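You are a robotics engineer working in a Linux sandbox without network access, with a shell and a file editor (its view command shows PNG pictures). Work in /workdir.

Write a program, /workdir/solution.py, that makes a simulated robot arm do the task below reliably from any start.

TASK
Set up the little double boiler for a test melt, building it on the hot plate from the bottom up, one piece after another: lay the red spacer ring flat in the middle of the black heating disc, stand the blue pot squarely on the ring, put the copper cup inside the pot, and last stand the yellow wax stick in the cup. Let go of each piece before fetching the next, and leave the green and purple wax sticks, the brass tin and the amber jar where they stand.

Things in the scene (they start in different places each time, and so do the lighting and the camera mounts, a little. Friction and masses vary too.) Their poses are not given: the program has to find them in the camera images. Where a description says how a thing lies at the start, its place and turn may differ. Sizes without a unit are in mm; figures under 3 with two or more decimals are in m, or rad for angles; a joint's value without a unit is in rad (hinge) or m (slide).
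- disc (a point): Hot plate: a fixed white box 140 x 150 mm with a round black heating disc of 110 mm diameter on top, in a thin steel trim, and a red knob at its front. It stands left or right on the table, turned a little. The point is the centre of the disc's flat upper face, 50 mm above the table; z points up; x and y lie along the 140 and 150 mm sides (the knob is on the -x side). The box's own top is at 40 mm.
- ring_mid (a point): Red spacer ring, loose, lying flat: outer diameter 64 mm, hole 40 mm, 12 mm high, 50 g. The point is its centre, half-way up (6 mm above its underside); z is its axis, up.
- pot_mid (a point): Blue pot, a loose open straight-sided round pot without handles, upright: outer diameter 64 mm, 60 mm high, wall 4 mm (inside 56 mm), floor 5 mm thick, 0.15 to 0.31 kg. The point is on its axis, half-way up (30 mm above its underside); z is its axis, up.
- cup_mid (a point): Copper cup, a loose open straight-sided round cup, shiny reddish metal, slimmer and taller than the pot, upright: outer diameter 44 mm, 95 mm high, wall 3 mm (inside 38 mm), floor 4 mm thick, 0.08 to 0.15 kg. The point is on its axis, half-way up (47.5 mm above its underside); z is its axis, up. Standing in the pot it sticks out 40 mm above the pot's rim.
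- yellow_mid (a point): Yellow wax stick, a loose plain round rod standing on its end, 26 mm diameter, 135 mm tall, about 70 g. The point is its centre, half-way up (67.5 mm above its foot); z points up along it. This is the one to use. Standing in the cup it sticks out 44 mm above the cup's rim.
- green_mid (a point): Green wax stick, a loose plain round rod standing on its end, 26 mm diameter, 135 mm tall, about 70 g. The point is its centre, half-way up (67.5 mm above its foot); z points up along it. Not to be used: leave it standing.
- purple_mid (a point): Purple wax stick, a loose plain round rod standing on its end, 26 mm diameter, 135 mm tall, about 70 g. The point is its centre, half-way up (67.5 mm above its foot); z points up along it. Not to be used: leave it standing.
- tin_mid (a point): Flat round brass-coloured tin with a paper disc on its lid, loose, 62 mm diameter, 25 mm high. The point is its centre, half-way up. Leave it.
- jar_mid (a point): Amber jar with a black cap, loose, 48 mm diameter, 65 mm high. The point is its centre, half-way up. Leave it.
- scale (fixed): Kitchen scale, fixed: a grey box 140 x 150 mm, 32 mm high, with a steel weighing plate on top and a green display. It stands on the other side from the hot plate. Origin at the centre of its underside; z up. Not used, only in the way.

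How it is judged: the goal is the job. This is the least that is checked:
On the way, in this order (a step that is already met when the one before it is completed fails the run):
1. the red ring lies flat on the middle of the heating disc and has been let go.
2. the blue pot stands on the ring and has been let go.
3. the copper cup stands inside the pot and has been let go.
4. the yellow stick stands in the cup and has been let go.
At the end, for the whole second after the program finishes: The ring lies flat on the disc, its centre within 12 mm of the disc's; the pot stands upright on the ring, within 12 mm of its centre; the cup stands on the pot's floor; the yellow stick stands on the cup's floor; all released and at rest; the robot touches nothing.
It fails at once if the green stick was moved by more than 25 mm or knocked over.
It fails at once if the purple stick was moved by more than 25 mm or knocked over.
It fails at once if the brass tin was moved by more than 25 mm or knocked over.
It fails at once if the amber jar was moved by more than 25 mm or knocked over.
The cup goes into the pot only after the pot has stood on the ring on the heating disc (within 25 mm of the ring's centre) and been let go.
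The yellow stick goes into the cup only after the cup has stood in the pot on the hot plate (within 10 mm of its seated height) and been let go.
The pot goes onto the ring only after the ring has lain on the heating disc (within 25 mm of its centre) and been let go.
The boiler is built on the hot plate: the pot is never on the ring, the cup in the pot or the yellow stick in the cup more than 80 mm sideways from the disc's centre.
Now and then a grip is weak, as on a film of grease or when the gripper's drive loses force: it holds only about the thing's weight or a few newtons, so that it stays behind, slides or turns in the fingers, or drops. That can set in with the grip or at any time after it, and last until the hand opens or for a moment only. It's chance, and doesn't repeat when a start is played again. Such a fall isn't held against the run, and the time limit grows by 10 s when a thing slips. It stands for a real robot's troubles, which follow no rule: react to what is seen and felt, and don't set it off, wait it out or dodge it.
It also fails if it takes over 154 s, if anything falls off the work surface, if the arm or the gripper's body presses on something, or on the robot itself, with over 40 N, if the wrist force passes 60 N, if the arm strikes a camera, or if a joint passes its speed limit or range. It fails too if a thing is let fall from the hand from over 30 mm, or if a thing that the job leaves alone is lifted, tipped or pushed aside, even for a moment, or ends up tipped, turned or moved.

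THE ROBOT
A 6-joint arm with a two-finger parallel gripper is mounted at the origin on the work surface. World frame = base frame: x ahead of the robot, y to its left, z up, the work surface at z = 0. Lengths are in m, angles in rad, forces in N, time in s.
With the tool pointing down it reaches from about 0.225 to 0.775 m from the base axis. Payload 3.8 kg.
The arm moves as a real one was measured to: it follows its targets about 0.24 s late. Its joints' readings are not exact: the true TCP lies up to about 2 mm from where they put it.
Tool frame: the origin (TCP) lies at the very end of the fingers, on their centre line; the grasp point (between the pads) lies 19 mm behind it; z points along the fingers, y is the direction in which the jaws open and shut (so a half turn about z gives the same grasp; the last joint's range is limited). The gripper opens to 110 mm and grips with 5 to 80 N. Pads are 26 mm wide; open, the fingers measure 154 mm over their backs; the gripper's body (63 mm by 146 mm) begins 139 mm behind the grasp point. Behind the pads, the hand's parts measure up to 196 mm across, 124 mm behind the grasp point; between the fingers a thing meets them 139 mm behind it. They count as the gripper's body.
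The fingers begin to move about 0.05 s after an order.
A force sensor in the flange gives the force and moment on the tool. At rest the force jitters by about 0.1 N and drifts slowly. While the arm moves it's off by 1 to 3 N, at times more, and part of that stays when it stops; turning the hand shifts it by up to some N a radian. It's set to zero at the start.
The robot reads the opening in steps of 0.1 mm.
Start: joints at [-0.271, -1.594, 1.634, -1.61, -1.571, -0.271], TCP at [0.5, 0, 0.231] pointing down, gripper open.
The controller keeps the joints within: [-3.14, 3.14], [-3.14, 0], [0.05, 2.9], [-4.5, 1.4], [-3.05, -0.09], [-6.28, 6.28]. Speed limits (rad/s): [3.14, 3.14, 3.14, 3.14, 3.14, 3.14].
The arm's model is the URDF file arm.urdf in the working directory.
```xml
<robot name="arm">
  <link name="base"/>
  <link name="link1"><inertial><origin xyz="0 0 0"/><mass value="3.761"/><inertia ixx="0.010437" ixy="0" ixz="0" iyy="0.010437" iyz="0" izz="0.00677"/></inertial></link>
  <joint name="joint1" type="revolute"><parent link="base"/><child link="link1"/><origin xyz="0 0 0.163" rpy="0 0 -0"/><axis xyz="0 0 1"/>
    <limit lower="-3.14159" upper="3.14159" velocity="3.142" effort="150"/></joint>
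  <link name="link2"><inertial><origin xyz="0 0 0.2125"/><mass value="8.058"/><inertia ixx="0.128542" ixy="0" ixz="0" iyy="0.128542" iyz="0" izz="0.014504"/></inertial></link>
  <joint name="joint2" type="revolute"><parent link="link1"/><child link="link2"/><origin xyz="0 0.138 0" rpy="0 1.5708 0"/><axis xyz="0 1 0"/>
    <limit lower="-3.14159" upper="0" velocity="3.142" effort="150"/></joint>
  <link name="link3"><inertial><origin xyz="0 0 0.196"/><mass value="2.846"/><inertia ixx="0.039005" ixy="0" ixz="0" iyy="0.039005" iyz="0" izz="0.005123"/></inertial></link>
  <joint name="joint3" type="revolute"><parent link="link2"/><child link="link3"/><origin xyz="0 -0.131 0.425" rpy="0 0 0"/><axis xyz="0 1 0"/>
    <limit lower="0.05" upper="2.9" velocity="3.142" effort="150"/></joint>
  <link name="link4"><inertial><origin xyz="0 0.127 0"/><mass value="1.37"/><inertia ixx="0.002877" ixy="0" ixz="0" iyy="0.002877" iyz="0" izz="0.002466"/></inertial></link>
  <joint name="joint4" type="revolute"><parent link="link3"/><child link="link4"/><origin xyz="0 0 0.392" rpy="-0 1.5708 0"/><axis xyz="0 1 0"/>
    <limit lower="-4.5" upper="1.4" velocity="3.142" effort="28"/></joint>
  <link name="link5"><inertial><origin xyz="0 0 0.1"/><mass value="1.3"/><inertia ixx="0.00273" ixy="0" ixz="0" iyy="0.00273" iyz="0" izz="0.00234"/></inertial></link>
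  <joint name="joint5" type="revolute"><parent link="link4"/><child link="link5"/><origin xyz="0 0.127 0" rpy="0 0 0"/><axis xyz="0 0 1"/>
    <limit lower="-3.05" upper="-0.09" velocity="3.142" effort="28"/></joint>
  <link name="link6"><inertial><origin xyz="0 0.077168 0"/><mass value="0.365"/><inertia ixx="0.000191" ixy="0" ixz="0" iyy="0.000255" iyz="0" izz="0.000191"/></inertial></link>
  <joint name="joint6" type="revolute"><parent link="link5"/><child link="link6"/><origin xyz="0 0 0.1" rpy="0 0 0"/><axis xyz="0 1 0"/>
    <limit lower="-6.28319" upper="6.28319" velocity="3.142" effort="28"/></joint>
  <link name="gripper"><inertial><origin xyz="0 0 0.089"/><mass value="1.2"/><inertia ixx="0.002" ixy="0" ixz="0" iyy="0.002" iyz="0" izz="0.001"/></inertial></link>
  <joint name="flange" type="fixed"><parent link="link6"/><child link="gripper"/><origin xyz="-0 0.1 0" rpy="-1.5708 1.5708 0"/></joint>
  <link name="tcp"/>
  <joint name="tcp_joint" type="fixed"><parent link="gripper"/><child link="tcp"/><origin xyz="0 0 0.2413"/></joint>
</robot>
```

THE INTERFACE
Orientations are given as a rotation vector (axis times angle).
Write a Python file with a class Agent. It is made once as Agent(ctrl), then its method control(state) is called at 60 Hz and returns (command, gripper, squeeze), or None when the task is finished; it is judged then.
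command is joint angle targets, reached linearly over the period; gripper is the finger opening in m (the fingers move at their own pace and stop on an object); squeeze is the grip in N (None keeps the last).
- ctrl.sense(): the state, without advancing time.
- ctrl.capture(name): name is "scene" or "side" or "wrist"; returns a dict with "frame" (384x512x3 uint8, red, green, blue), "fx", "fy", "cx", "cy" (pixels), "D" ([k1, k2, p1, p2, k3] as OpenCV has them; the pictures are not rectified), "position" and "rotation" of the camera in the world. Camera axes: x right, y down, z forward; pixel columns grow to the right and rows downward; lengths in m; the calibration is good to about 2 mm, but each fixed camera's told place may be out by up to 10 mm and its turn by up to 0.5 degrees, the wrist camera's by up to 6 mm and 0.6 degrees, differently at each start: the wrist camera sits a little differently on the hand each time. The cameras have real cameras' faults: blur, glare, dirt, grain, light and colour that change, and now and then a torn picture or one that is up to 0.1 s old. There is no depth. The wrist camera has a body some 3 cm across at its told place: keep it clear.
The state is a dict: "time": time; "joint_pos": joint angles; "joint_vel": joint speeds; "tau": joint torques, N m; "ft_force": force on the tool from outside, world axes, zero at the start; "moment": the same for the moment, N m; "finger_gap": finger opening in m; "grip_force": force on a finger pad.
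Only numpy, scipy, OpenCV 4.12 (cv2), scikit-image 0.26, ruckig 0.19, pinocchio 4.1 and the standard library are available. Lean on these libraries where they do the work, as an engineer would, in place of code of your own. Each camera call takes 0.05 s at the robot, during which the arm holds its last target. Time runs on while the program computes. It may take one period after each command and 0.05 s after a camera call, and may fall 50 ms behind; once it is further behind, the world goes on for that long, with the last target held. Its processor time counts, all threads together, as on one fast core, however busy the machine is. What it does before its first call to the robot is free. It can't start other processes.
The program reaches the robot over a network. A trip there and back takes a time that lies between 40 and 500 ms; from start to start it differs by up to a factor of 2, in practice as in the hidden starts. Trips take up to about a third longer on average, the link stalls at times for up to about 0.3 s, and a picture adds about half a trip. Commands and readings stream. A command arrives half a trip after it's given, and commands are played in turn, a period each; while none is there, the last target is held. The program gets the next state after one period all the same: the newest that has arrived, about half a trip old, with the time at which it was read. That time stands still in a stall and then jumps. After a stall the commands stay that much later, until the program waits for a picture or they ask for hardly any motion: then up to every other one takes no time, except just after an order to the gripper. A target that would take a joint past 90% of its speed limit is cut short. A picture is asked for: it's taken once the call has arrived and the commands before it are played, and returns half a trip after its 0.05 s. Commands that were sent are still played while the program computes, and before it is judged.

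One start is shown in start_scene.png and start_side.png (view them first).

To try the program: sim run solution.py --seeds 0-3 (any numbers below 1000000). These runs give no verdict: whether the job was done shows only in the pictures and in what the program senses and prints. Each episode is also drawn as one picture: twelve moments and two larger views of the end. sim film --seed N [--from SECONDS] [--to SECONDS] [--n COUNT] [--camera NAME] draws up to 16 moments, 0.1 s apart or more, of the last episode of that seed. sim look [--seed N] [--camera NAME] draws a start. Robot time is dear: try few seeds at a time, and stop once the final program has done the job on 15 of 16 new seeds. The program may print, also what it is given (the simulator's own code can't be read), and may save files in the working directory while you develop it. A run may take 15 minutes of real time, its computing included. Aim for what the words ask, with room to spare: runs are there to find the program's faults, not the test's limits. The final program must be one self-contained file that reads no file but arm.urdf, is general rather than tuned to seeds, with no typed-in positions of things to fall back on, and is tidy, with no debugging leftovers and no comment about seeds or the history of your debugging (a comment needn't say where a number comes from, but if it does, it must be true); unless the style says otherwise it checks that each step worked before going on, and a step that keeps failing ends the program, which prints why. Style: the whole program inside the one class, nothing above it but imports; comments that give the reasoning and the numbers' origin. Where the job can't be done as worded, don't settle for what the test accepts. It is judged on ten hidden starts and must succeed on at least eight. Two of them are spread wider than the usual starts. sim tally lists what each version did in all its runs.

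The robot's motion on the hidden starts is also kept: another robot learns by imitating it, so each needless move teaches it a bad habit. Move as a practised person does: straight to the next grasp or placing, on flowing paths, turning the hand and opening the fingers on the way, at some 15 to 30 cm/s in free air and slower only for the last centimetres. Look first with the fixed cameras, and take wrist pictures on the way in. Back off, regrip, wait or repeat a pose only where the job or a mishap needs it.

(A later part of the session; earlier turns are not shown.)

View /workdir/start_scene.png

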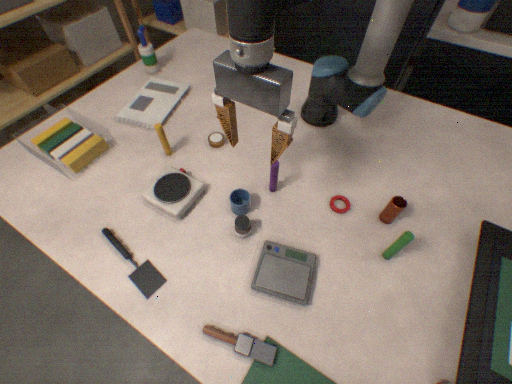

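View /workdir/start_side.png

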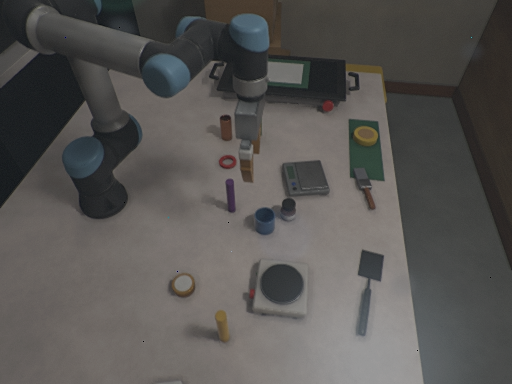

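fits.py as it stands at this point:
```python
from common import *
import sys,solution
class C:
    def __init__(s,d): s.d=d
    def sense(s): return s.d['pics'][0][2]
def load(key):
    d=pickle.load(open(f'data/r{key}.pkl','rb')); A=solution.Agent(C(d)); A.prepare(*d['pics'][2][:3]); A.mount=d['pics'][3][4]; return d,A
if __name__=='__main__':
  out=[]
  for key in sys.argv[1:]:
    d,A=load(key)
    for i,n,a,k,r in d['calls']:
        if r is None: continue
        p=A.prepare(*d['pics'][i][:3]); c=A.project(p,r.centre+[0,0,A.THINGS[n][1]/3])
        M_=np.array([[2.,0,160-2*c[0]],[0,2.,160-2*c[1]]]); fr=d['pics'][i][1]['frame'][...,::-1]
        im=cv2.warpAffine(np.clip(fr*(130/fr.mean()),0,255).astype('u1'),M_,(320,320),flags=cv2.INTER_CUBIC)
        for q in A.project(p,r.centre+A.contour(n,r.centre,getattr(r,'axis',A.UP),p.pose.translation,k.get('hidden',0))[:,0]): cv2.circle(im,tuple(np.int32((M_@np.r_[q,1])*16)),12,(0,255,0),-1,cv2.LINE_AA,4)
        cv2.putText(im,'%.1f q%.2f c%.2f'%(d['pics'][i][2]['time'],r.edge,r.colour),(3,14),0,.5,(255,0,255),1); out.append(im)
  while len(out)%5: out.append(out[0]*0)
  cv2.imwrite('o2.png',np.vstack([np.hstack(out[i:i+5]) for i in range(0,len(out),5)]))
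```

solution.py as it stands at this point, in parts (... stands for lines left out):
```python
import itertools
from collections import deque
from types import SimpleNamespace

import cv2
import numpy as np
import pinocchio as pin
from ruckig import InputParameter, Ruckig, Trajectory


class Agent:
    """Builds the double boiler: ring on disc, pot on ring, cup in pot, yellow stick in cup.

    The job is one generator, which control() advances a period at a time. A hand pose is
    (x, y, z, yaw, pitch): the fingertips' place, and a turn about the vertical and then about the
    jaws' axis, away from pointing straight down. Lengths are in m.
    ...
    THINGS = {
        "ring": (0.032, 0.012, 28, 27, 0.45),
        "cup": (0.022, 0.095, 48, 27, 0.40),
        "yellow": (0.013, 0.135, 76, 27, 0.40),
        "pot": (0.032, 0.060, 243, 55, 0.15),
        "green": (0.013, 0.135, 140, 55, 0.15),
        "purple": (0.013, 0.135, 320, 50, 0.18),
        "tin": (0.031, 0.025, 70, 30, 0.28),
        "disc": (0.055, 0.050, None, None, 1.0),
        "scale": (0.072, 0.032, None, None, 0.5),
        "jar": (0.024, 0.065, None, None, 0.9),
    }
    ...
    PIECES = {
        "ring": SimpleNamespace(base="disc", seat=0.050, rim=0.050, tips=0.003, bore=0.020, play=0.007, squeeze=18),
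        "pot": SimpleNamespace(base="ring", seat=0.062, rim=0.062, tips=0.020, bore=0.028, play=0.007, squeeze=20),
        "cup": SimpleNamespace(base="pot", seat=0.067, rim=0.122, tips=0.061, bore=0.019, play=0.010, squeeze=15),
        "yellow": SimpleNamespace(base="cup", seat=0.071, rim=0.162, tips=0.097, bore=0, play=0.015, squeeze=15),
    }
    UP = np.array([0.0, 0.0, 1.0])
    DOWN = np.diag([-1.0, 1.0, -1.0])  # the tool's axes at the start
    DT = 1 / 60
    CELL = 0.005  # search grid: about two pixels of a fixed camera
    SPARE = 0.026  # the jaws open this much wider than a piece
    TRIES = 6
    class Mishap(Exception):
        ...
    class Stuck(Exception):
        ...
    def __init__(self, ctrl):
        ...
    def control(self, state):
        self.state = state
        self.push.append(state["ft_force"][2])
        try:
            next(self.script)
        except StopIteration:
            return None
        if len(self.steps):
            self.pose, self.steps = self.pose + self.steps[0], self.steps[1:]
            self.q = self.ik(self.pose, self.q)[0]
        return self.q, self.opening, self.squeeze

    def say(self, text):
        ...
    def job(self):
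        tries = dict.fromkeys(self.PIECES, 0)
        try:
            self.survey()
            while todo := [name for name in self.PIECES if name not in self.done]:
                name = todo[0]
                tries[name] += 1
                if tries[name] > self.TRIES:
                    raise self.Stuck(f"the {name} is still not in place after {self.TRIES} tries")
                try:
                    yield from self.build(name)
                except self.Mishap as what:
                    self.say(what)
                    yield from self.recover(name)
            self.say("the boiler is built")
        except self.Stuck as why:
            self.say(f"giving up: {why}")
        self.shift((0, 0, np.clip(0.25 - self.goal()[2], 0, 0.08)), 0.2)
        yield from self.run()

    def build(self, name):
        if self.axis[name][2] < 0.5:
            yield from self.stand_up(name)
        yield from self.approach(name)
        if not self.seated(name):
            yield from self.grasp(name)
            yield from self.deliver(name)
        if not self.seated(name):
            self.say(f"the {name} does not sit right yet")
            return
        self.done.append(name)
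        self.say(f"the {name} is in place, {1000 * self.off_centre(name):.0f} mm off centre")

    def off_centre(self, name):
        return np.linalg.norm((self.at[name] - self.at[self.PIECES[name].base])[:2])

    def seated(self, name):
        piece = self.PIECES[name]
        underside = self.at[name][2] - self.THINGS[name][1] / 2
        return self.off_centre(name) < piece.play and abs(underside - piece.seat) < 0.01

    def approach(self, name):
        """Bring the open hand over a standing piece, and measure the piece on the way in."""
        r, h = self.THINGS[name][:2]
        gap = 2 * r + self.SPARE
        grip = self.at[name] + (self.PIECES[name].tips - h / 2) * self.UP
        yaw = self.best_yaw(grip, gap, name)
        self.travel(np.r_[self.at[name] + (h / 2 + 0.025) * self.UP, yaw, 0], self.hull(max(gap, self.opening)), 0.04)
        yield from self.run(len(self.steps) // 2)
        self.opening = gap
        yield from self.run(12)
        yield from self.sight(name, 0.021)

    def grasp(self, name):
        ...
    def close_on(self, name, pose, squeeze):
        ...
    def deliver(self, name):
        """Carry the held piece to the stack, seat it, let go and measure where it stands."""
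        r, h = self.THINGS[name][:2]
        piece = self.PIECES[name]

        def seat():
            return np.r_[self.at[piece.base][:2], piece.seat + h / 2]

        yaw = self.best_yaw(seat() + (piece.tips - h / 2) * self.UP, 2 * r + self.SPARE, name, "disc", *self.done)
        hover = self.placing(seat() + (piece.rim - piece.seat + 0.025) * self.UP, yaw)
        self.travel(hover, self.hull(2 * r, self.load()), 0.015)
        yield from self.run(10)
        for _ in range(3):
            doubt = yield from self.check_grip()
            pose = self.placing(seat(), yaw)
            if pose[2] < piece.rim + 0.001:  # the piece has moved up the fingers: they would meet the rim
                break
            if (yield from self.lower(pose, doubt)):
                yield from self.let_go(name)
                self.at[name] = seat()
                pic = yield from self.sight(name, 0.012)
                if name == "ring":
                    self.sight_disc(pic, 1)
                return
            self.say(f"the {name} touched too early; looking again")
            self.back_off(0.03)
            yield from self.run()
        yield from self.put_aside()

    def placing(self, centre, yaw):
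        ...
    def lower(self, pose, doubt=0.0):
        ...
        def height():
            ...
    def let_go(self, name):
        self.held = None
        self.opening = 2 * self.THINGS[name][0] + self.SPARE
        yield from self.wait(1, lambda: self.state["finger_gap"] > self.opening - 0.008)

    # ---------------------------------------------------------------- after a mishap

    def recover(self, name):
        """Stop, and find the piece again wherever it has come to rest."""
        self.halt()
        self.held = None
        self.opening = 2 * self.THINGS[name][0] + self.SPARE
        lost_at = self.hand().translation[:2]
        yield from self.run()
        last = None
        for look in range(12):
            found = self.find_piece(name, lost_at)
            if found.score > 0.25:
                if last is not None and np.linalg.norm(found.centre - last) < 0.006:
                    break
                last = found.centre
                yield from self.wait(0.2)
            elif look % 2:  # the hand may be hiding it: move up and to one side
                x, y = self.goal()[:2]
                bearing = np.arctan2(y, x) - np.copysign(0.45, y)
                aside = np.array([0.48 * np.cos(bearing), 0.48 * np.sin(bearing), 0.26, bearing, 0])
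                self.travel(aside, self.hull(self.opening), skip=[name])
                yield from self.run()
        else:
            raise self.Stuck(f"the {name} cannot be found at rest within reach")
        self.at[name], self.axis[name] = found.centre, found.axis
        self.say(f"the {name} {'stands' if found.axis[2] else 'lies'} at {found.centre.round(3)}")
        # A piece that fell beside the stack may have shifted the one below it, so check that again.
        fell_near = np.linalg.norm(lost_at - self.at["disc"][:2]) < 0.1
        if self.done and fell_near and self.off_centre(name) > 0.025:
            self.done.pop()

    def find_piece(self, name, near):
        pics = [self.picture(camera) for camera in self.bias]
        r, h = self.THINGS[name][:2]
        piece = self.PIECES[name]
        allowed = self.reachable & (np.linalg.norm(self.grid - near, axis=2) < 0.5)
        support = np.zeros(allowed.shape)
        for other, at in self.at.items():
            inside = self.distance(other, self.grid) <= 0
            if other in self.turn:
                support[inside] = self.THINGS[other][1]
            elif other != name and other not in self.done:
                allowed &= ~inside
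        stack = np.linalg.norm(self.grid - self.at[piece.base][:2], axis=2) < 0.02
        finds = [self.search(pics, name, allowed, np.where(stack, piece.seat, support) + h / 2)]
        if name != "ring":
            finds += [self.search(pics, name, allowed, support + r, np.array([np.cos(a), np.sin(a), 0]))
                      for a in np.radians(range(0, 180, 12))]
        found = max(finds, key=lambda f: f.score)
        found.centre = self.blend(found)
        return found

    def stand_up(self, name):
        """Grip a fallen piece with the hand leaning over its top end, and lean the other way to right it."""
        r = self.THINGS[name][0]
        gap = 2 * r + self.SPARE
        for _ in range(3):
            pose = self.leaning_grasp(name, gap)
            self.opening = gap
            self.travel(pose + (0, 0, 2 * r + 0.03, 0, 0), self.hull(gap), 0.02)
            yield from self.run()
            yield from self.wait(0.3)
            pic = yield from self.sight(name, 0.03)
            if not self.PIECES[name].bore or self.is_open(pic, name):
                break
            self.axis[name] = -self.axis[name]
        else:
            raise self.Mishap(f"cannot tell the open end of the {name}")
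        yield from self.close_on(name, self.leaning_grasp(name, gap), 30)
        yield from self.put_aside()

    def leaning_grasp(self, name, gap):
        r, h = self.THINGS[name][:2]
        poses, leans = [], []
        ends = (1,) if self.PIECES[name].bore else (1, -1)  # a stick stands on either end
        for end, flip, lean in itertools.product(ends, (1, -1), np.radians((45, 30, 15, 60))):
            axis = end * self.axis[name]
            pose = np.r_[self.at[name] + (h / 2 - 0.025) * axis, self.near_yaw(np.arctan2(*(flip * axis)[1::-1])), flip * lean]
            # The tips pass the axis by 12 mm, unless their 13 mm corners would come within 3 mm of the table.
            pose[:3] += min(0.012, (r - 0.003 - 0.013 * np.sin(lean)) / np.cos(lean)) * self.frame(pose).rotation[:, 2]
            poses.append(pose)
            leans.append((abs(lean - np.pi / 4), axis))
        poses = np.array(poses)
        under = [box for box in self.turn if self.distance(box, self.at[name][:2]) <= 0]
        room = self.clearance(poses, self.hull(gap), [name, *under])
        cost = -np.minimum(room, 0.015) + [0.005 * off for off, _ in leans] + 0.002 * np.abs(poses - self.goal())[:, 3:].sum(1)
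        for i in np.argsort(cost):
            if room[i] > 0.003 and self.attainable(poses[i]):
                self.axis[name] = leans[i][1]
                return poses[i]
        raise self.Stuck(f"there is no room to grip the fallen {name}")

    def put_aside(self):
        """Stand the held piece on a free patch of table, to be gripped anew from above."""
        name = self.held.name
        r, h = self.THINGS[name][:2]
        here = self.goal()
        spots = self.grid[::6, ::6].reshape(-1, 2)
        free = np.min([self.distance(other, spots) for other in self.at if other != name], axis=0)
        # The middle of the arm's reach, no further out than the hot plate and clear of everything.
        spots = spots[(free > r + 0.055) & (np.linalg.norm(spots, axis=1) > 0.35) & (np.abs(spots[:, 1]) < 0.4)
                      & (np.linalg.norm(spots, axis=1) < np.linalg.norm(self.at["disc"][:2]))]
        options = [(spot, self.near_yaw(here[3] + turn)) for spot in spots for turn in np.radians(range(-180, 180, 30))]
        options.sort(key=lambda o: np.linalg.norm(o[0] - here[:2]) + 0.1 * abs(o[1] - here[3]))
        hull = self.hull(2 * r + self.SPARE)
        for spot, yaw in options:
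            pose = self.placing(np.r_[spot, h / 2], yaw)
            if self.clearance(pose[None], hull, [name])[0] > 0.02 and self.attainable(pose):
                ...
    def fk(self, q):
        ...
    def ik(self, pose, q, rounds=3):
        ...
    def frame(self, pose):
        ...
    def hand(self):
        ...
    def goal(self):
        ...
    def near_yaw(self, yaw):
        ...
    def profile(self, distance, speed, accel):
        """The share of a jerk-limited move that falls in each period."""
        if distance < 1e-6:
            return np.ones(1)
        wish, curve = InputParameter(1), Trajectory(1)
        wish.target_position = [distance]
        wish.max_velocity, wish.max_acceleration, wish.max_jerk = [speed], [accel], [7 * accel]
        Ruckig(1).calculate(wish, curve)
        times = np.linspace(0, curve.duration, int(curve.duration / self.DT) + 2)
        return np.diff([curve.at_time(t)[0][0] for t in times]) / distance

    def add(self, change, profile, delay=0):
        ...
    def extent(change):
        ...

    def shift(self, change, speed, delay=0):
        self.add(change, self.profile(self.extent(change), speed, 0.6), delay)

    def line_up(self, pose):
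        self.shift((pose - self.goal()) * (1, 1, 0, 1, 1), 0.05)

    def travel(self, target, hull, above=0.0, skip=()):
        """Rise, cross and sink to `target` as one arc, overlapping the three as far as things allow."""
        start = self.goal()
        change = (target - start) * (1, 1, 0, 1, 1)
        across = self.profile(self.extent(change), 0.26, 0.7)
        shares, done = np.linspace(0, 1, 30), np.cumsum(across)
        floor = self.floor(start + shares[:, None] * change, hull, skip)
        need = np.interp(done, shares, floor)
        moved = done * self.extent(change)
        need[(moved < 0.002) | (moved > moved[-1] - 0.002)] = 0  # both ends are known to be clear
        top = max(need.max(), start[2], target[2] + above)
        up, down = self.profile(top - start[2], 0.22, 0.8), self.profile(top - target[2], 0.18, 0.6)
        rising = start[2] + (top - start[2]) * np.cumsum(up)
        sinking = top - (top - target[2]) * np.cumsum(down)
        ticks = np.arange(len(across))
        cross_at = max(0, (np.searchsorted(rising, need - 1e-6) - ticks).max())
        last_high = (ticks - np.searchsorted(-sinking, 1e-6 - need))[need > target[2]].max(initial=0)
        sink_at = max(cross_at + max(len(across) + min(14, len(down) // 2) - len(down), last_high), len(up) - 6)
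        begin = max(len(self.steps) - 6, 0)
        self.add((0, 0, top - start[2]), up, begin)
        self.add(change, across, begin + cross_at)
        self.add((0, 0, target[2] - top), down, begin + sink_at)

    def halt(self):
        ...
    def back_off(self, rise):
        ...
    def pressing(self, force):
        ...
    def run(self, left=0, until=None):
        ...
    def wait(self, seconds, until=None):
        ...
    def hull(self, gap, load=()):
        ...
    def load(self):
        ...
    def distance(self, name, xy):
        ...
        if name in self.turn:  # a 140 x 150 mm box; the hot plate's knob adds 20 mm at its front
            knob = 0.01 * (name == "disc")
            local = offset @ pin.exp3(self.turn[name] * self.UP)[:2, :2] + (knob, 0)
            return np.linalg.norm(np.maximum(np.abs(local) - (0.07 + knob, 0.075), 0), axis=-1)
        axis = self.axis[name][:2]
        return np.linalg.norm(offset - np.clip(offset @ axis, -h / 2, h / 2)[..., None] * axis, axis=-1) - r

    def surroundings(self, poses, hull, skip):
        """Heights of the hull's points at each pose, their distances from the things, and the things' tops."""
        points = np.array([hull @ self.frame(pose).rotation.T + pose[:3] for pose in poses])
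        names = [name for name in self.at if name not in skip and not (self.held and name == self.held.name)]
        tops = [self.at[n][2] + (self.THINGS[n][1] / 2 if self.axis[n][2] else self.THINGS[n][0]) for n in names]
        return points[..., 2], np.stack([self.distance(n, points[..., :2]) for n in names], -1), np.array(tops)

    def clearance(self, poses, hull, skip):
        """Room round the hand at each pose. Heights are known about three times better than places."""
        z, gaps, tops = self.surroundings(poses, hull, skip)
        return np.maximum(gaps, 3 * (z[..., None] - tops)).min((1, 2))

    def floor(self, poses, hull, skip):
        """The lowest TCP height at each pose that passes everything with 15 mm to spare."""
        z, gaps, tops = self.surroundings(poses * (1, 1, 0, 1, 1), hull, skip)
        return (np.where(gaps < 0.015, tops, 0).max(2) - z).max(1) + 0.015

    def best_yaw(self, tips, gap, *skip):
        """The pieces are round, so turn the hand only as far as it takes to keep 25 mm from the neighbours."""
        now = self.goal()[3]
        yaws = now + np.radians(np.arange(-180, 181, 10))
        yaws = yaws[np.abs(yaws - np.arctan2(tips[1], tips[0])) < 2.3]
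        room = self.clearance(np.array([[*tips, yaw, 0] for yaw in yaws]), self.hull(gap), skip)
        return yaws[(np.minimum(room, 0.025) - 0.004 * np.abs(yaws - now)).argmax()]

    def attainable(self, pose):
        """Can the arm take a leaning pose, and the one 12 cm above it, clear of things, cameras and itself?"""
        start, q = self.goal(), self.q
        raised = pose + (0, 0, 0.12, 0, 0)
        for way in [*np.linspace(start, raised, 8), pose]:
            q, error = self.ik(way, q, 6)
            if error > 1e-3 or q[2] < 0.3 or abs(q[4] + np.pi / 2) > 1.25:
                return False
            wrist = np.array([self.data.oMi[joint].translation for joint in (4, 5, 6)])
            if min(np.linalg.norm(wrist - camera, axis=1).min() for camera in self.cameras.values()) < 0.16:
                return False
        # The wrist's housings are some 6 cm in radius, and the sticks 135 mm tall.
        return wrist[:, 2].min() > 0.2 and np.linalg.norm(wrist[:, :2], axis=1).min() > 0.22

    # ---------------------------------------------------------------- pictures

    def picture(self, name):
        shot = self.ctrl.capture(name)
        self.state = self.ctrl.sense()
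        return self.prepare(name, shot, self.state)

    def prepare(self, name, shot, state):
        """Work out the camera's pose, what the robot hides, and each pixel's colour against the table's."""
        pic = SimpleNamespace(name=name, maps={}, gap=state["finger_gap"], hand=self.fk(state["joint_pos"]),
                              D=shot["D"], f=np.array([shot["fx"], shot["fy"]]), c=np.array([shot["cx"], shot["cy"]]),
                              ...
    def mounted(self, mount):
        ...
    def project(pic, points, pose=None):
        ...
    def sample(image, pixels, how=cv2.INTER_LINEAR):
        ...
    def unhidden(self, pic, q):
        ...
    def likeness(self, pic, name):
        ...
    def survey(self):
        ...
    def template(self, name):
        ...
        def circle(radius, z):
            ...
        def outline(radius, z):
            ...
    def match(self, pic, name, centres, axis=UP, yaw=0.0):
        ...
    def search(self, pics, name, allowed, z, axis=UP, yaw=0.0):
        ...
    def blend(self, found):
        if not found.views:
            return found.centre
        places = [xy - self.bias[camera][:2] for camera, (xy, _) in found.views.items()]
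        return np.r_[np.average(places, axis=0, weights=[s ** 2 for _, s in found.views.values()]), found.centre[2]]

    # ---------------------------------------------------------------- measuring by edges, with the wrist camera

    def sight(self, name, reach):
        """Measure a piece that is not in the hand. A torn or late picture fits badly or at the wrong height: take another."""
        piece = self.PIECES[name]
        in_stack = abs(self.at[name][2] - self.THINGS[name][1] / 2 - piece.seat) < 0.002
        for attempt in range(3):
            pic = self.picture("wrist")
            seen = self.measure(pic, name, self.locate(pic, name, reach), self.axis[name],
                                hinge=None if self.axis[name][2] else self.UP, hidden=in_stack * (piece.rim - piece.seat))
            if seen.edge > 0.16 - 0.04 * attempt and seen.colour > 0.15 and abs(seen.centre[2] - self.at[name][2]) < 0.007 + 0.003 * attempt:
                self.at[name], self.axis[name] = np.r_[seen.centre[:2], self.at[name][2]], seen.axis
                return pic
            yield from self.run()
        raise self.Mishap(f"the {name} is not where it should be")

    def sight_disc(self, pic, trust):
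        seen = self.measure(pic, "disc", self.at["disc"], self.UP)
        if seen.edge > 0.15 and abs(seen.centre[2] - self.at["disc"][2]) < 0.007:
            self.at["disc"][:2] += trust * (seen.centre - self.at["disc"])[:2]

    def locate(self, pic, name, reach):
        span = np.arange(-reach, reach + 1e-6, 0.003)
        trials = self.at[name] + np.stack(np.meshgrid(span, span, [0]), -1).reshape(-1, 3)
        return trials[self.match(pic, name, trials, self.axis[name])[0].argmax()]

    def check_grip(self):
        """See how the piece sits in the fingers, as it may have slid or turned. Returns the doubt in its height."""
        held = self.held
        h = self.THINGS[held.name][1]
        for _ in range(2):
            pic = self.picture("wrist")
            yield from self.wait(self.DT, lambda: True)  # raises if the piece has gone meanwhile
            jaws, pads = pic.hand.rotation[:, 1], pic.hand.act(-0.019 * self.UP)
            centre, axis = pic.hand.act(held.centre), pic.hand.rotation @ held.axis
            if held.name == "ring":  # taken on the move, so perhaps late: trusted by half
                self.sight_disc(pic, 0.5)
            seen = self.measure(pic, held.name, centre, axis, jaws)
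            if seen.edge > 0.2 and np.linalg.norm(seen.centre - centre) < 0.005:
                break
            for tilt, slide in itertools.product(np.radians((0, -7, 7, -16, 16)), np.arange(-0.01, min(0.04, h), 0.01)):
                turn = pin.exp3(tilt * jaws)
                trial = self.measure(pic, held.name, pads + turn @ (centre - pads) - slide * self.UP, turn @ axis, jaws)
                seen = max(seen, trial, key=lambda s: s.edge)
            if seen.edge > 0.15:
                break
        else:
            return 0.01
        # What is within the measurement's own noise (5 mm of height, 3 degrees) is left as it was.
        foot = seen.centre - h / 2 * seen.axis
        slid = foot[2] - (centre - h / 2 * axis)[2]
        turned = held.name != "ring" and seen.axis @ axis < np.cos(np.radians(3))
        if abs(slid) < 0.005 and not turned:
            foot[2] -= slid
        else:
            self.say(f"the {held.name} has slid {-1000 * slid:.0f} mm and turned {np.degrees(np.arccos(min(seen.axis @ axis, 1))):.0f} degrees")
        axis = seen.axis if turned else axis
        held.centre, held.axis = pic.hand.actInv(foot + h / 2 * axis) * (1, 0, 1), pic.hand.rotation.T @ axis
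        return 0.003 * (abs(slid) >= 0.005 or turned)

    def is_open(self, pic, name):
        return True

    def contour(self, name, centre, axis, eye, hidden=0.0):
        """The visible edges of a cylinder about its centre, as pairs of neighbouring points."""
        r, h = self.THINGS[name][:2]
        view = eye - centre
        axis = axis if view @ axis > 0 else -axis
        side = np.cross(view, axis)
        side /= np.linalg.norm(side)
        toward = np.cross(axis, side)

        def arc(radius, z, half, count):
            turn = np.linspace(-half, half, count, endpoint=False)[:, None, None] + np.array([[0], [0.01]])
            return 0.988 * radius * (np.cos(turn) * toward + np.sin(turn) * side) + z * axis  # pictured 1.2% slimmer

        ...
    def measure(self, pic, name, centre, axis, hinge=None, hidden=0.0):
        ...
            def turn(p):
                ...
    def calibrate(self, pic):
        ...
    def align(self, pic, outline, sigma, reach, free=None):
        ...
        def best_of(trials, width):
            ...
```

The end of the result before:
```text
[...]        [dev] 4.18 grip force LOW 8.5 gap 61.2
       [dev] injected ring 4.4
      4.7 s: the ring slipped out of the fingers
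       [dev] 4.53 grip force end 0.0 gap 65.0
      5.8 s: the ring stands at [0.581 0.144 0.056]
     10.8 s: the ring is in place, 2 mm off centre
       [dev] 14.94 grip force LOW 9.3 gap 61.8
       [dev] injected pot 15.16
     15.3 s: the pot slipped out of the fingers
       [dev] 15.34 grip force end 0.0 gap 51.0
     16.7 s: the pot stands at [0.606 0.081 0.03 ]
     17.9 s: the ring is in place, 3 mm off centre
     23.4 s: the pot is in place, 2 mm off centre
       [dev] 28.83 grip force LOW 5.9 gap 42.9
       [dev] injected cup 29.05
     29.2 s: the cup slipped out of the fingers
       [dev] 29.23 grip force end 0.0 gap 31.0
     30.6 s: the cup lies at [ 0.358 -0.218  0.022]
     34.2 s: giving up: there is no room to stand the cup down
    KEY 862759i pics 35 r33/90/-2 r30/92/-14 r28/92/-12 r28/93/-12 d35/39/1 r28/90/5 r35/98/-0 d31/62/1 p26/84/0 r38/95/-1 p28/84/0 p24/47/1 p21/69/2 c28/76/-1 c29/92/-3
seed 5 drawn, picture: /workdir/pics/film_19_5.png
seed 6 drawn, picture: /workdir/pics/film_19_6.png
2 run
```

```bash
cd /workdir; python fits.py 868396i 862759i; sim film --seed 5 --from 19 --to 31 --n 12 --camera side
```

View /workdir/o2.png

View /workdir/pics/film_19_5.png

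```text
picture: /workdir/pics/part_0_5.png
```

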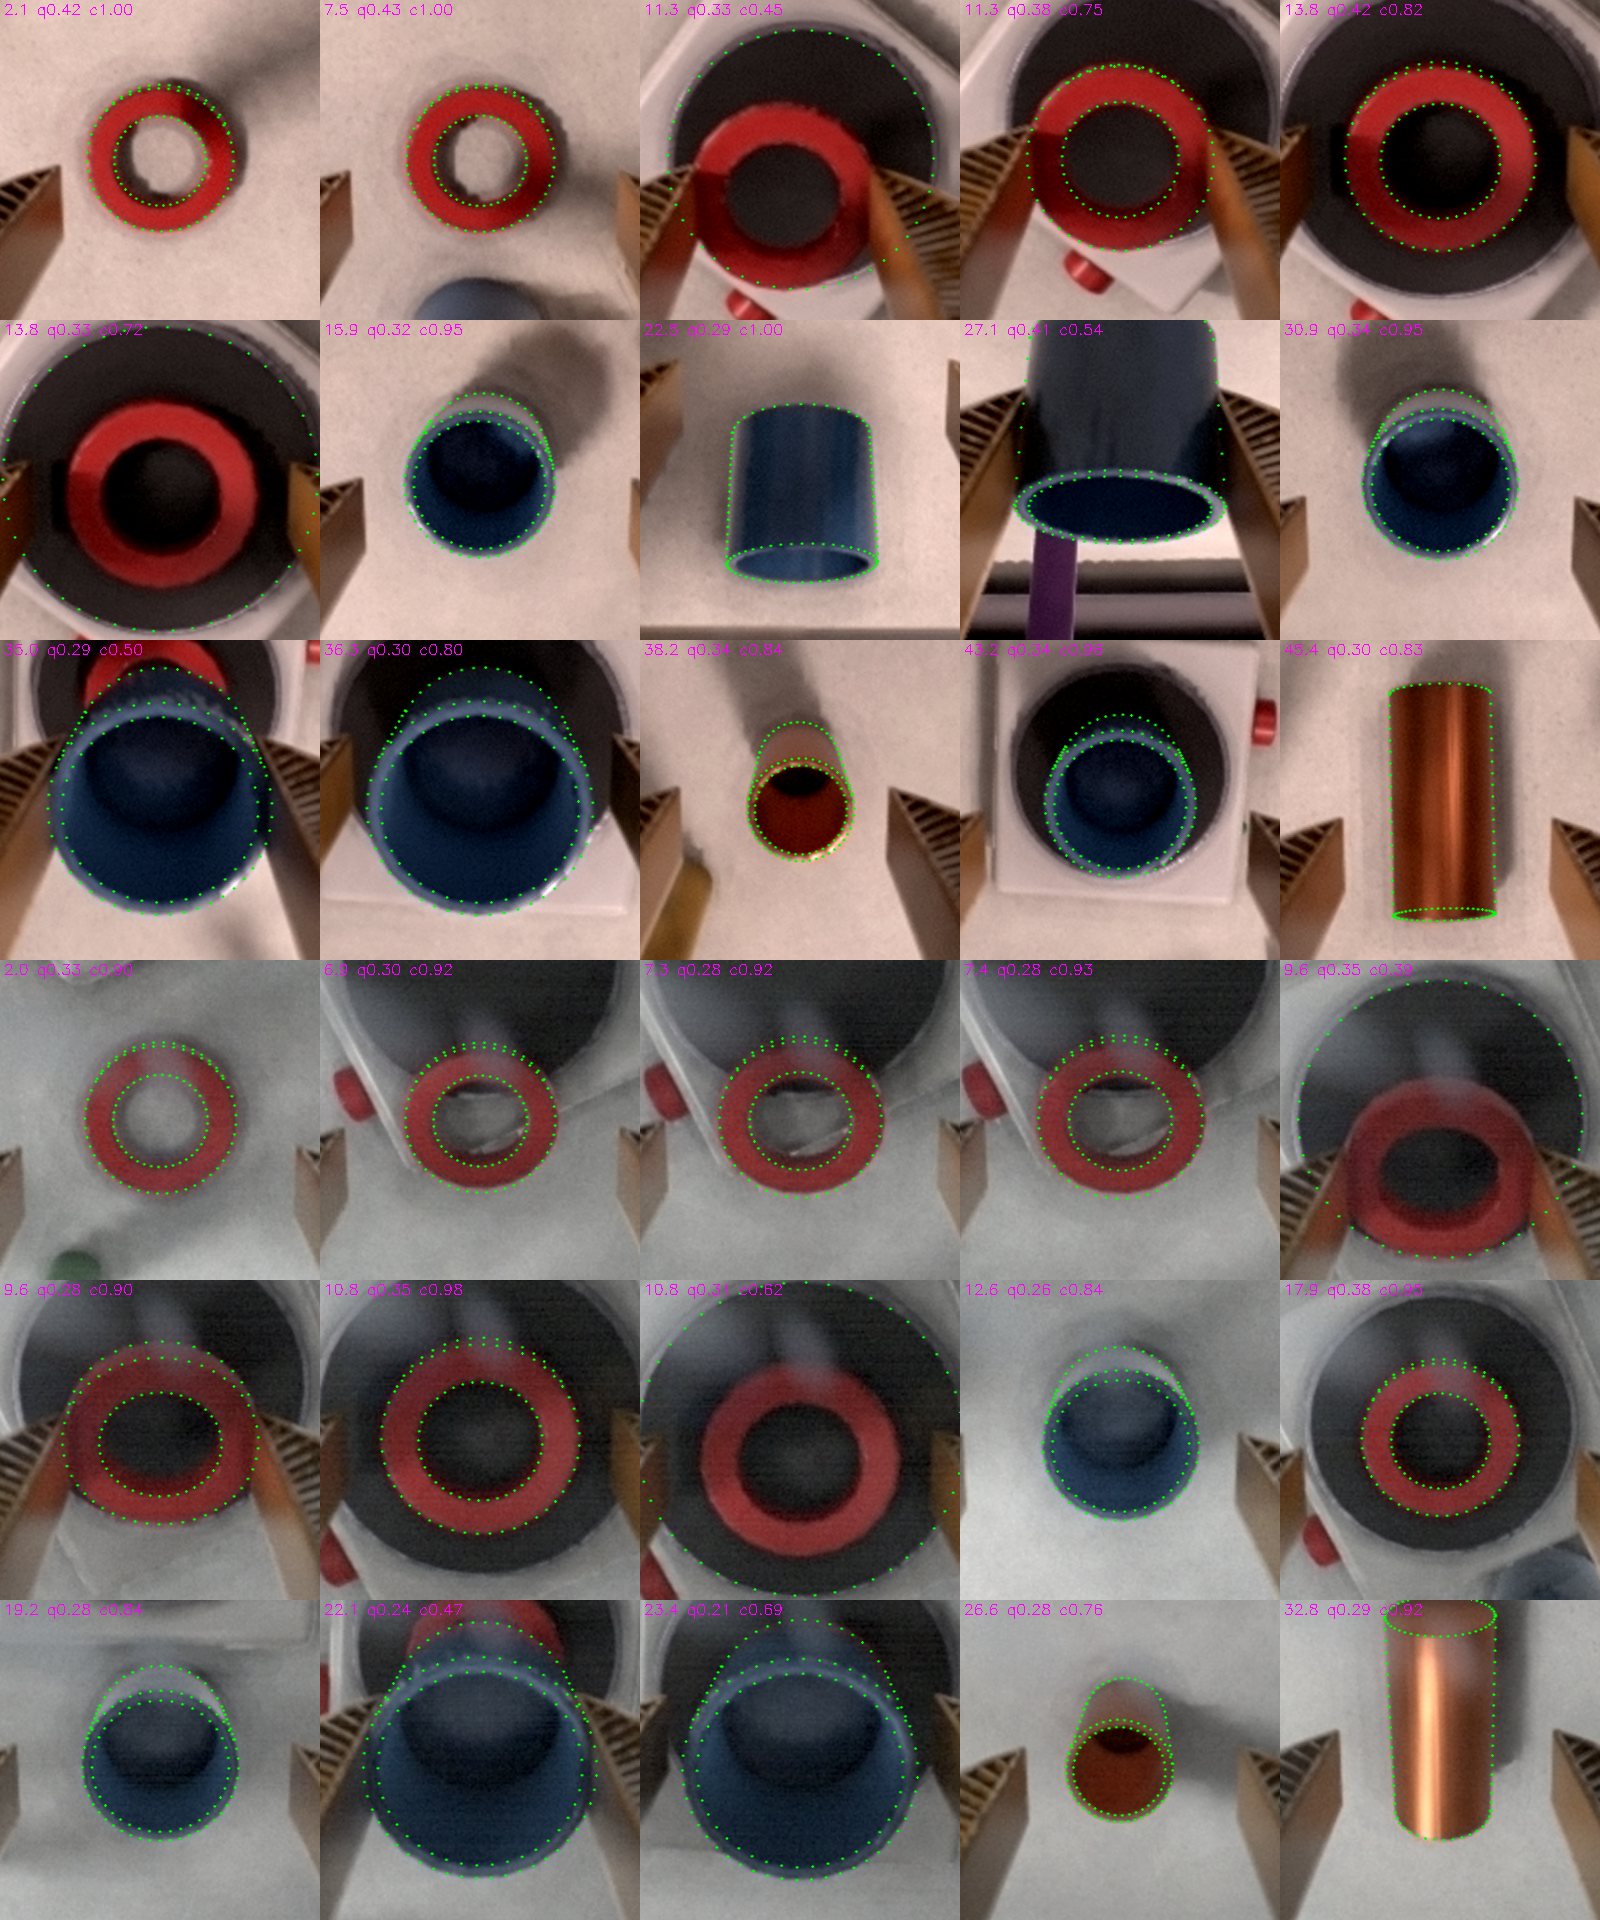

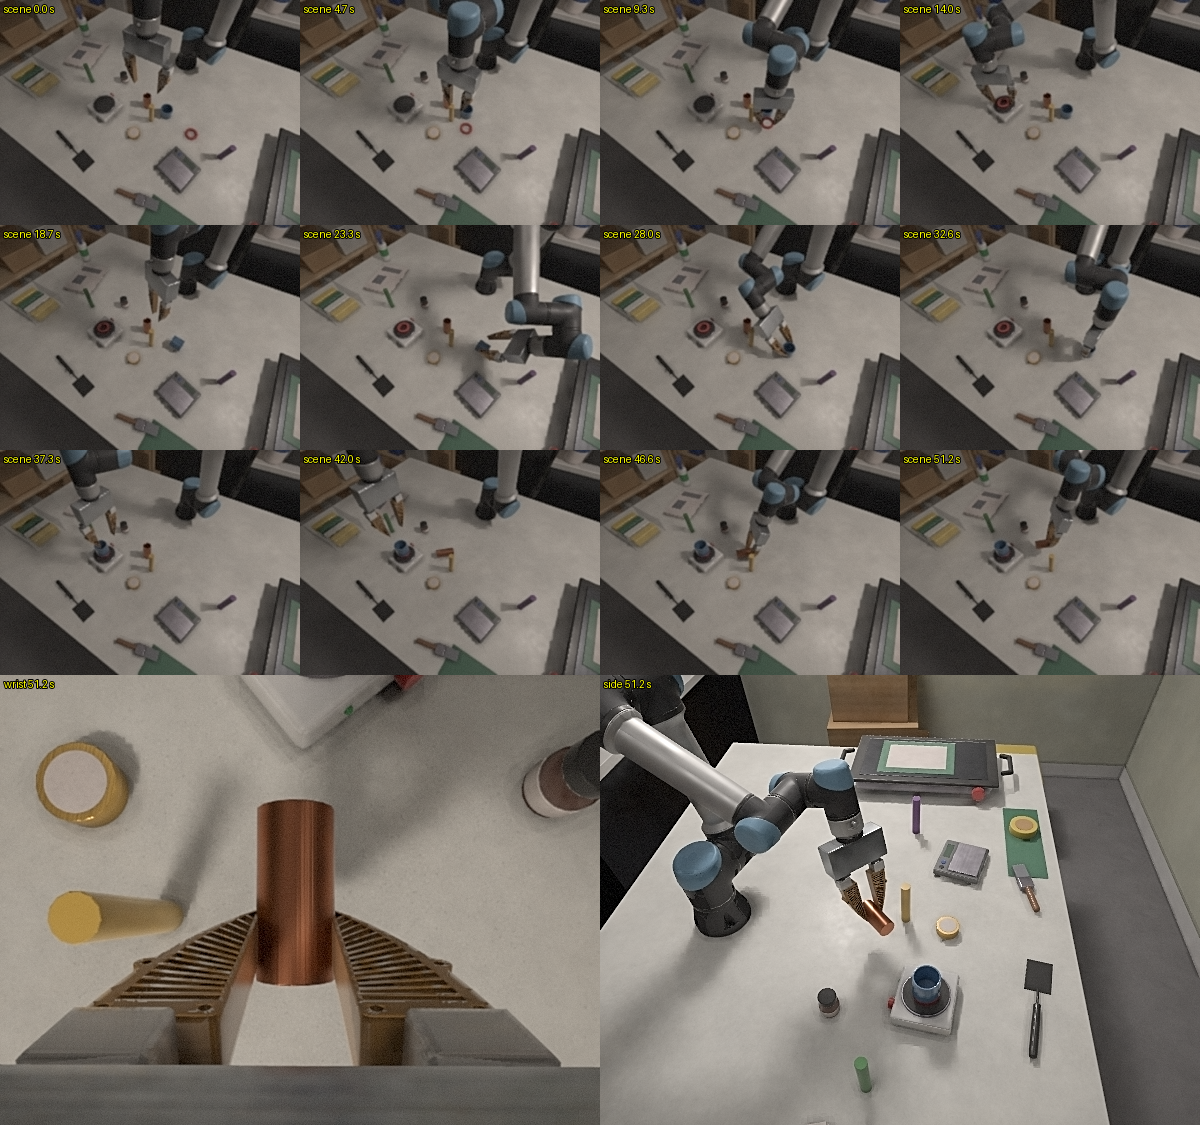

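```bash
cd /workdir; python - <<'E'
s=open('solution.py').read()
def rep(a,b):
    global s
    assert s.count(a)==1,(s.count(a),a)
    s=s.replace(a,b)
def between(a,b,new):
    global s
    i=s.index(a); j=s.index(b,i); s=s[:i]+new+s[j:]
rep("""            self.pose, self.steps = self.pose + self.steps[0], self.steps[1:]
            self.q = self.ik(self.pose, self.q)[0]
""","""            # Near a singularity, take only as much of the step as the joints can at 60% of their limit.
            change = self.ik(self.pose + self.steps[0], self.q)[0] - self.q
            share = 1 / max(1, (np.abs(change) / (0.6 * self.DT * self.model.velocityLimit)).max())
            self.pose, self.q = self.pose + share * self.steps[0], self.q + share * change
            self.steps[0] *= 1 - share
            self.steps = self.steps[int(share == 1):]
""")
rep("""                    yield from self.recover(name)
""","""                    yield from self.recover(name)
""")
between("    def build(self","    def off_centre",'''    def build(self, name):
        if self.axis[name][2] < 0.5:
            yield from self.stand_up(name)
        yield from self.approach(name)
        if not self.tick_off(name):
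            yield from self.grasp(name)
            yield from self.deliver(name)
            if not self.tick_off(name):
                self.say(f"the {name} does not sit right yet")

''')
between("    def seated(self","    def approach",'''    def seat(self, name):
        """Where the piece's centre belongs, on what is below it now."""
        piece = self.PIECES[name]
        return np.r_[self.at[piece.base][:2], piece.seat + self.THINGS[name][1] / 2]

    def tick_off(self, name):
        """Count a piece as done if it was just measured in its place."""
        if self.off_centre(name) < self.PIECES[name].play and abs(self.at[name][2] - self.seat(name)[2]) < 0.008:
            self.done.append(name)
            self.say(f"the {name} is in place, {1000 * self.off_centre(name):.0f} mm off centre")
        return name in self.done

''')
rep("""        yaw = self.best_yaw(grip, gap, name)
""","""        yaw, room = self.best_yaw(grip, gap, name)
        gap -= np.clip(2 * (0.008 - room), 0, self.SPARE / 2)  # open less in a tight spot
""")
rep("""        piece = self.PIECES[name]

        def seat():
            return np.r_[self.at[piece.base][:2], piece.seat + h / 2]

        yaw = self.best_yaw(seat() + (piece.tips - h / 2) * self.UP, 2 * r + self.SPARE, name, "disc", *self.done)
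        hover = self.placing(seat() + (piece.rim""","""        piece = self.PIECES[name]
        yaw, _ = self.best_yaw(self.seat(name) + (piece.tips - h / 2) * self.UP, 2 * r + self.SPARE, "disc", *self.done)
        hover = self.placing(self.seat(name) + (piece.rim""")
rep("self.placing(seat(), yaw)","self.placing(self.seat(name), yaw)")
rep("""                self.at[name] = seat()
                pic = yield from self.sight(name, 0.012)
                if name == "ring":
                    self.sight_disc(pic, 1)
""","""                yield from self.sight_seat(name)
""")
rep("""    def sight_disc(self""","""    def sight_seat(self, name):
        self.at[name], self.axis[name] = self.seat(name), self.UP
        pic = yield from self.sight(name, 0.012)
        if name == "ring":
            self.sight_disc(pic, 1)

    def sight_disc(self""")
rep("""        return yaws[(np.minimum(room, 0.025) - 0.004 * np.abs(yaws - now)).argmax()]
""","""        best = (np.minimum(room, 0.025) - 0.004 * np.abs(yaws - now)).argmax()
        return yaws[best], room[best]
""")
between("    def recover(self","    def leaning_grasp",'''    def recover(self, name):
        """Stop, and find the piece again wherever it has come to rest."""
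        fell, self.held = self.held is not None, None
        self.halt()
        self.opening = 2 * self.THINGS[name][0] + self.SPARE
        lost_at = self.hand().translation[:2]
        from_stack = np.linalg.norm(lost_at - self.at["disc"][:2])
        yield from self.run()
        yield from self.wait(0.3)
        if fell and from_stack < 0.03:  # it may well have dropped into its place
            with suppress(self.Mishap):
                yield from self.sight_seat(name)
                if self.tick_off(name):
                    return
        last = None
        for look in range(12):
            pics = [self.picture(camera) for camera in self.bias]
            found = self.find_piece(pics, name, lost_at)
            if found.score > 0.25:
                if last is not None and np.linalg.norm(found.centre - last) < 0.006:  # no longer rolling
                    break
                last = found.centre
            elif look % 2:  # the hand may be hiding it: move up and to one side
                x, y = self.goal()[:2]
                bearing = np.arctan2(y, x) - np.copysign(0.45, y)
                aside = np.array([0.48 * np.cos(bearing), 0.48 * np.sin(bearing), 0.26, self.goal()[3], 0])
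                self.travel(aside, self.hull(self.opening))
                yield from self.run()
            yield from self.wait(0.2)
        else:
            raise self.Stuck(f"the {name} cannot be found at rest within reach")
        self.update(name, found)
        # The fall may have knocked a waiting piece away, or shifted the top of the stack.
        for other in self.PIECES.keys() - {name, *self.done} if fell else ():
            spot = np.linalg.norm(self.grid - self.at[other][:2], axis=2) < 0.01
            if self.search(pics, other, spot, self.at[other][2], self.axis[other]).score < 0.25:
                if (found := self.find_piece(pics, other, self.at[other][:2])).score > 0.3:
                    self.update(other, found)
        if fell and self.done and from_stack < 0.1 and self.off_centre(name) > 0.025:
            self.done.pop()

    def update(self, name, found):
        self.at[name], self.axis[name] = found.centre, found.axis
        self.say(f"the {name} is {'upright' if found.axis[2] else 'on its side'} at {found.centre.round(3)}")

    def find_piece(self, pics, name, near):
        """Search for a piece upright or on its side, on the table, a box or the stack."""
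        r, h = self.THINGS[name][:2]
        allowed = self.reachable & (np.linalg.norm(self.grid - near, axis=2) < 0.5)
        support = np.zeros(allowed.shape)
        for other in self.at:
            inside = self.distance(other, self.grid) <= 0
            if other in self.turn:
                support[inside] = self.THINGS[other][1]
            elif other != name and other not in self.done:
                allowed &= ~inside
        stack = (np.linalg.norm(self.grid - self.seat(name)[:2], axis=2) < 0.02) & (self.PIECES[name].base in self.done)
        finds = [self.search(pics, name, allowed, np.where(stack, self.PIECES[name].seat, support) + h / 2)]
        if name != "ring":
            finds += [self.search(pics, name, allowed & ~stack, support + r, np.array([np.cos(a), np.sin(a), 0]))
                      for a in np.radians(range(0, 180, 12))]
        found = max(finds, key=lambda f: f.score)
        found.centre = self.blend(found)
        return found

    def stand_up(self, name):
        """Grip a fallen piece with the hand leaning over its top end, and lean the other way to right it."""
        r = self.THINGS[name][0]
        self.opening = 2 * r + self.SPARE
        if self.PIECES[name].bore:
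            yield from self.find_mouth(name)
        pose = self.leaning_grasp(name, self.opening)
        self.travel(pose + (0, 0, 2 * r + 0.03, 0, 0), self.hull(self.opening), 0.02)
        yield from self.run()
        yield from self.wait(0.2)
        yield from self.sight(name, 0.03)
        yield from self.close_on(name, self.leaning_grasp(name, self.opening), 30)
        yield from self.put_aside()

    def find_mouth(self, name):
        """Look at one end of a fallen pot or cup from some 40 degrees, and point its axis at the open end."""
        hull = self.hull(self.opening)
        views = []
        for lean, end in itertools.product((0.5, 0.25, 0), (1, -1)):
            axis = end * self.axis[name]
            pose = np.r_[self.at[name] + 0.1 * axis + 0.11 * self.UP, self.near_yaw(np.arctan2(axis[1], axis[0])), lean]
            pose[2] = max(pose[2], self.floor(pose[None], hull)[0])
            views.append((abs(pose[3] - self.goal()[3]) - 20 * lean, pose, axis))
        for _, pose, axis in sorted(views, key=lambda view: view[0]):
            if self.attainable(pose):
                break
        else:
            raise self.Stuck(f"cannot get a look into the fallen {name}")
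        self.axis[name] = axis
        self.travel(pose, hull)
        yield from self.run()
        yield from self.wait(0.2)
        pic = yield from self.sight(name, 0.03)
        if not self.is_open(pic, name):
            self.axis[name] = -self.axis[name]

''')
rep("from collections import deque\n","from collections import deque\nfrom contextlib import suppress\n")
rep("def travel(self, target, hull, above=0.0, skip=()):","def travel(self, target, hull, above=0.0):")
rep("change, hull, skip)","change, hull)")
rep("def floor(self, poses, hull, skip):","def floor(self, poses, hull):")
rep("(1, 1, 0, 1, 1), hull, skip)","(1, 1, 0, 1, 1), hull, ())")
between("    def attainable(self","    # ---------------------------------------------------------------- pictures",'''    def attainable(self, pose):
        """Can the arm get to a leaning pose from above, clear of things, cameras, the table and itself?"""
        q, hull = self.q, self.hull(0.09)
        raised = np.r_[pose[:2], max(pose[2], 0.18), pose[3:]]
        for way in [*np.linspace(np.r_[self.goal()[:2], raised[2], self.goal()[3:]], raised, 8), pose]:
            q, error = self.ik(way, q, 6)
            if error > 1e-3 or q[2] < 0.3 or abs(q[4] + np.pi / 2) > 1.3:
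                return False
            # The forearm's outer half and the wrist, as balls of 6 cm with 1.5 cm to spare.
            elbow, *wrist = [self.data.oMi[joint].translation for joint in range(3, 7)]
            arm = np.vstack([np.linspace(elbow, wrist[0], 8)[4:], np.linspace(*wrist[:2], 3), wrist[2]])
            hand = hull @ self.frame(way).rotation.T + way[:3]
            gaps, tops = self.surroundings(arm, ())
            if (cdist(arm, list(self.cameras.values())).min() < 0.15 or cdist(arm[:-1], hand).min() < 0.075
                    or np.hypot(gaps.clip(0), (arm[:, 2:] - tops).clip(0)).min() < 0.075
                    or arm[:, 2].min() < 0.09 or np.linalg.norm(wrist[1][:2]) < 0.22):
                return False
        return True

''')
between("    def surroundings(self","    def best_yaw",'''    def surroundings(self, points, skip):
        """The points' distances from each thing, seen from above, and the heights of the things' tops."""
        names = [name for name in self.at if name not in skip and not (self.held and name == self.held.name)]
        tops = [self.at[n][2] + (self.THINGS[n][1] / 2 if self.axis[n][2] else self.THINGS[n][0]) for n in names]
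        return np.stack([self.distance(n, points[..., :2]) for n in names], -1), np.array(tops)

    def sweep(self, poses, hull):
        return np.array([hull @ self.frame(pose).rotation.T + pose[:3] for pose in poses])

    def clearance(self, poses, hull, skip):
        """Room round the hand at each pose. Heights are known about three times better than places."""
        points = self.sweep(poses, hull)
        gaps, tops = self.surroundings(points, skip)
        return np.maximum(gaps, 3 * (points[..., 2:] - tops)).min((1, 2))

    def floor(self, poses, hull):
        """The lowest TCP height at each pose that passes everything with 15 mm to spare."""
        points = self.sweep(poses * (1, 1, 0, 1, 1), hull)
        gaps, tops = self.surroundings(points, ())
        return (np.where(gaps < 0.015, tops, 0).max(2) - points[..., 2]).max(1) + 0.015

''')
rep("Trajectory\n","Trajectory\nfrom scipy.spatial.distance import cdist\n")
between("    def sight(self","    def sight_seat",'''    def sight(self, name, reach):
        """Measure a piece that is not in the hand, and return the picture.

        A torn or late picture fits badly or at the wrong height, so another is taken. If the third
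        agrees, the piece does rest at another height: that is searched for along the line of sight.
        """
        piece, expected, axis = self.PIECES[name], self.at[name], self.axis[name]
        hidden = piece.rim - piece.seat if abs(expected[2] - self.THINGS[name][1] / 2 - piece.seat) < 0.002 else 0
        for rises in ([0], [0], np.arange(-0.045, 0.065, 0.012)):
            pic = self.picture("wrist")
            span = np.arange(-reach, reach + 1e-6, 0.003)
            trials = expected + np.stack(np.meshgrid(span, span, [0]), -1).reshape(-1, 3)
            centre = trials[self.match(pic, name, trials, axis)[0].argmax()]
            ray = (centre - pic.pose.translation) / (centre - pic.pose.translation)[2]
            seen = max((self.measure(pic, name, centre + rise * ray, axis, None if axis[2] else self.UP, hidden)
                        for rise in rises if centre[2] + rise > 0), key=lambda s: s.edge)
            level = abs(seen.centre[2] - expected[2]) < 0.007
            if seen.colour > 0.15 and (seen.edge > 0.14 and level or len(rises) > 1 and seen.edge > (0.1 if level else 0.16)):
                lowest = self.THINGS[name][1] / 2 if axis[2] else self.THINGS[name][0]
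                self.at[name] = np.r_[seen.centre[:2], expected[2] if level else max(seen.centre[2], lowest)]
                self.axis[name] = seen.axis
                return pic
            yield from self.run()
            yield from self.wait(0.1)
        raise self.Mishap(f"the {name} is not where it should be")

''')
between("    def locate(self","    def check_grip","")
rep("""    def is_open(self, pic, name):
        return True
""",'''    def is_open(self, pic, name):
        """An open end shows the edge of the bore all round; a bottom is plain there."""
        axis, bore = self.axis[name], self.PIECES[name].bore
        turn = np.radians(np.r_[-60:61:8, 120:241:8])[:, None]  # at the sides, where the rim looks widest
        ring = np.cos(turn) * np.cross(axis, self.UP) + np.sin(turn) * self.UP
        face = self.at[name] + self.THINGS[name][1] / 2 * axis
        pixels = self.project(pic, face + np.array([bore + 0.001, bore - 0.002, bore - 0.005])[:, None, None] * ring)
        rim, inner, deeper = self.sample(pic.light, pixels)
        print("open?", np.median(rim - inner), np.median(abs(rim - inner)), np.median(abs(inner - deeper)), np.median(deeper), np.std(deeper))
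        return np.median(np.abs(rim - inner)) > 0.12
''')
open('solution.py','w').write(s)
E
cat > t5.py <<'E'
from fits import *
import time
from types import SimpleNamespace as NS
for key in ('868396i','862759i'):
    d,A=load(key); A.prepare(*d['pics'][0][:3]); A.prepare(*d['pics'][1][:3]); A.at=d['pics'][-1][3]; A.turn={'disc':0,'scale':0}
    L=d['log'][-60]; A.pose=L[1]; A.q=L[2]; A.axis['cup']=d['calls'][-1][4].axis; H=A.frame(A.pose)
    ax=A.axis['cup']*np.sign(-A.axis['cup']@H.rotation[:,2])
    A.held=NS(name='cup',centre=H.actInv(A.at['cup']),axis=H.rotation.T@ax); print(A.pose,A.held)
    t=time.time(); g=A.put_aside(); next(g); print(A.goal(),len(A.steps),time.time()-t)
E
python t5.py
```

```text
[ 0.4368 -0.0314  0.0104 -0.8158 -0.2618] namespace(name='cup', centre=array([-0.0217,  0.    , -0.0062]), axis=array([ 0.9659, -0.    , -0.2588]))
[ 0.3973 -0.0087  0.0969 -1.3394  1.309 ] 179 0.041127920150756836
[ 0.3728 -0.2086  0.0104  0.4213  0.2618] namespace(name='cup', centre=array([ 0.0217,  0.    , -0.0062]), axis=array([-0.9659, -0.    , -0.2588]))
[ 0.3806 -0.1953  0.0969  0.4213 -1.309 ] 179 0.03198409080505371
```

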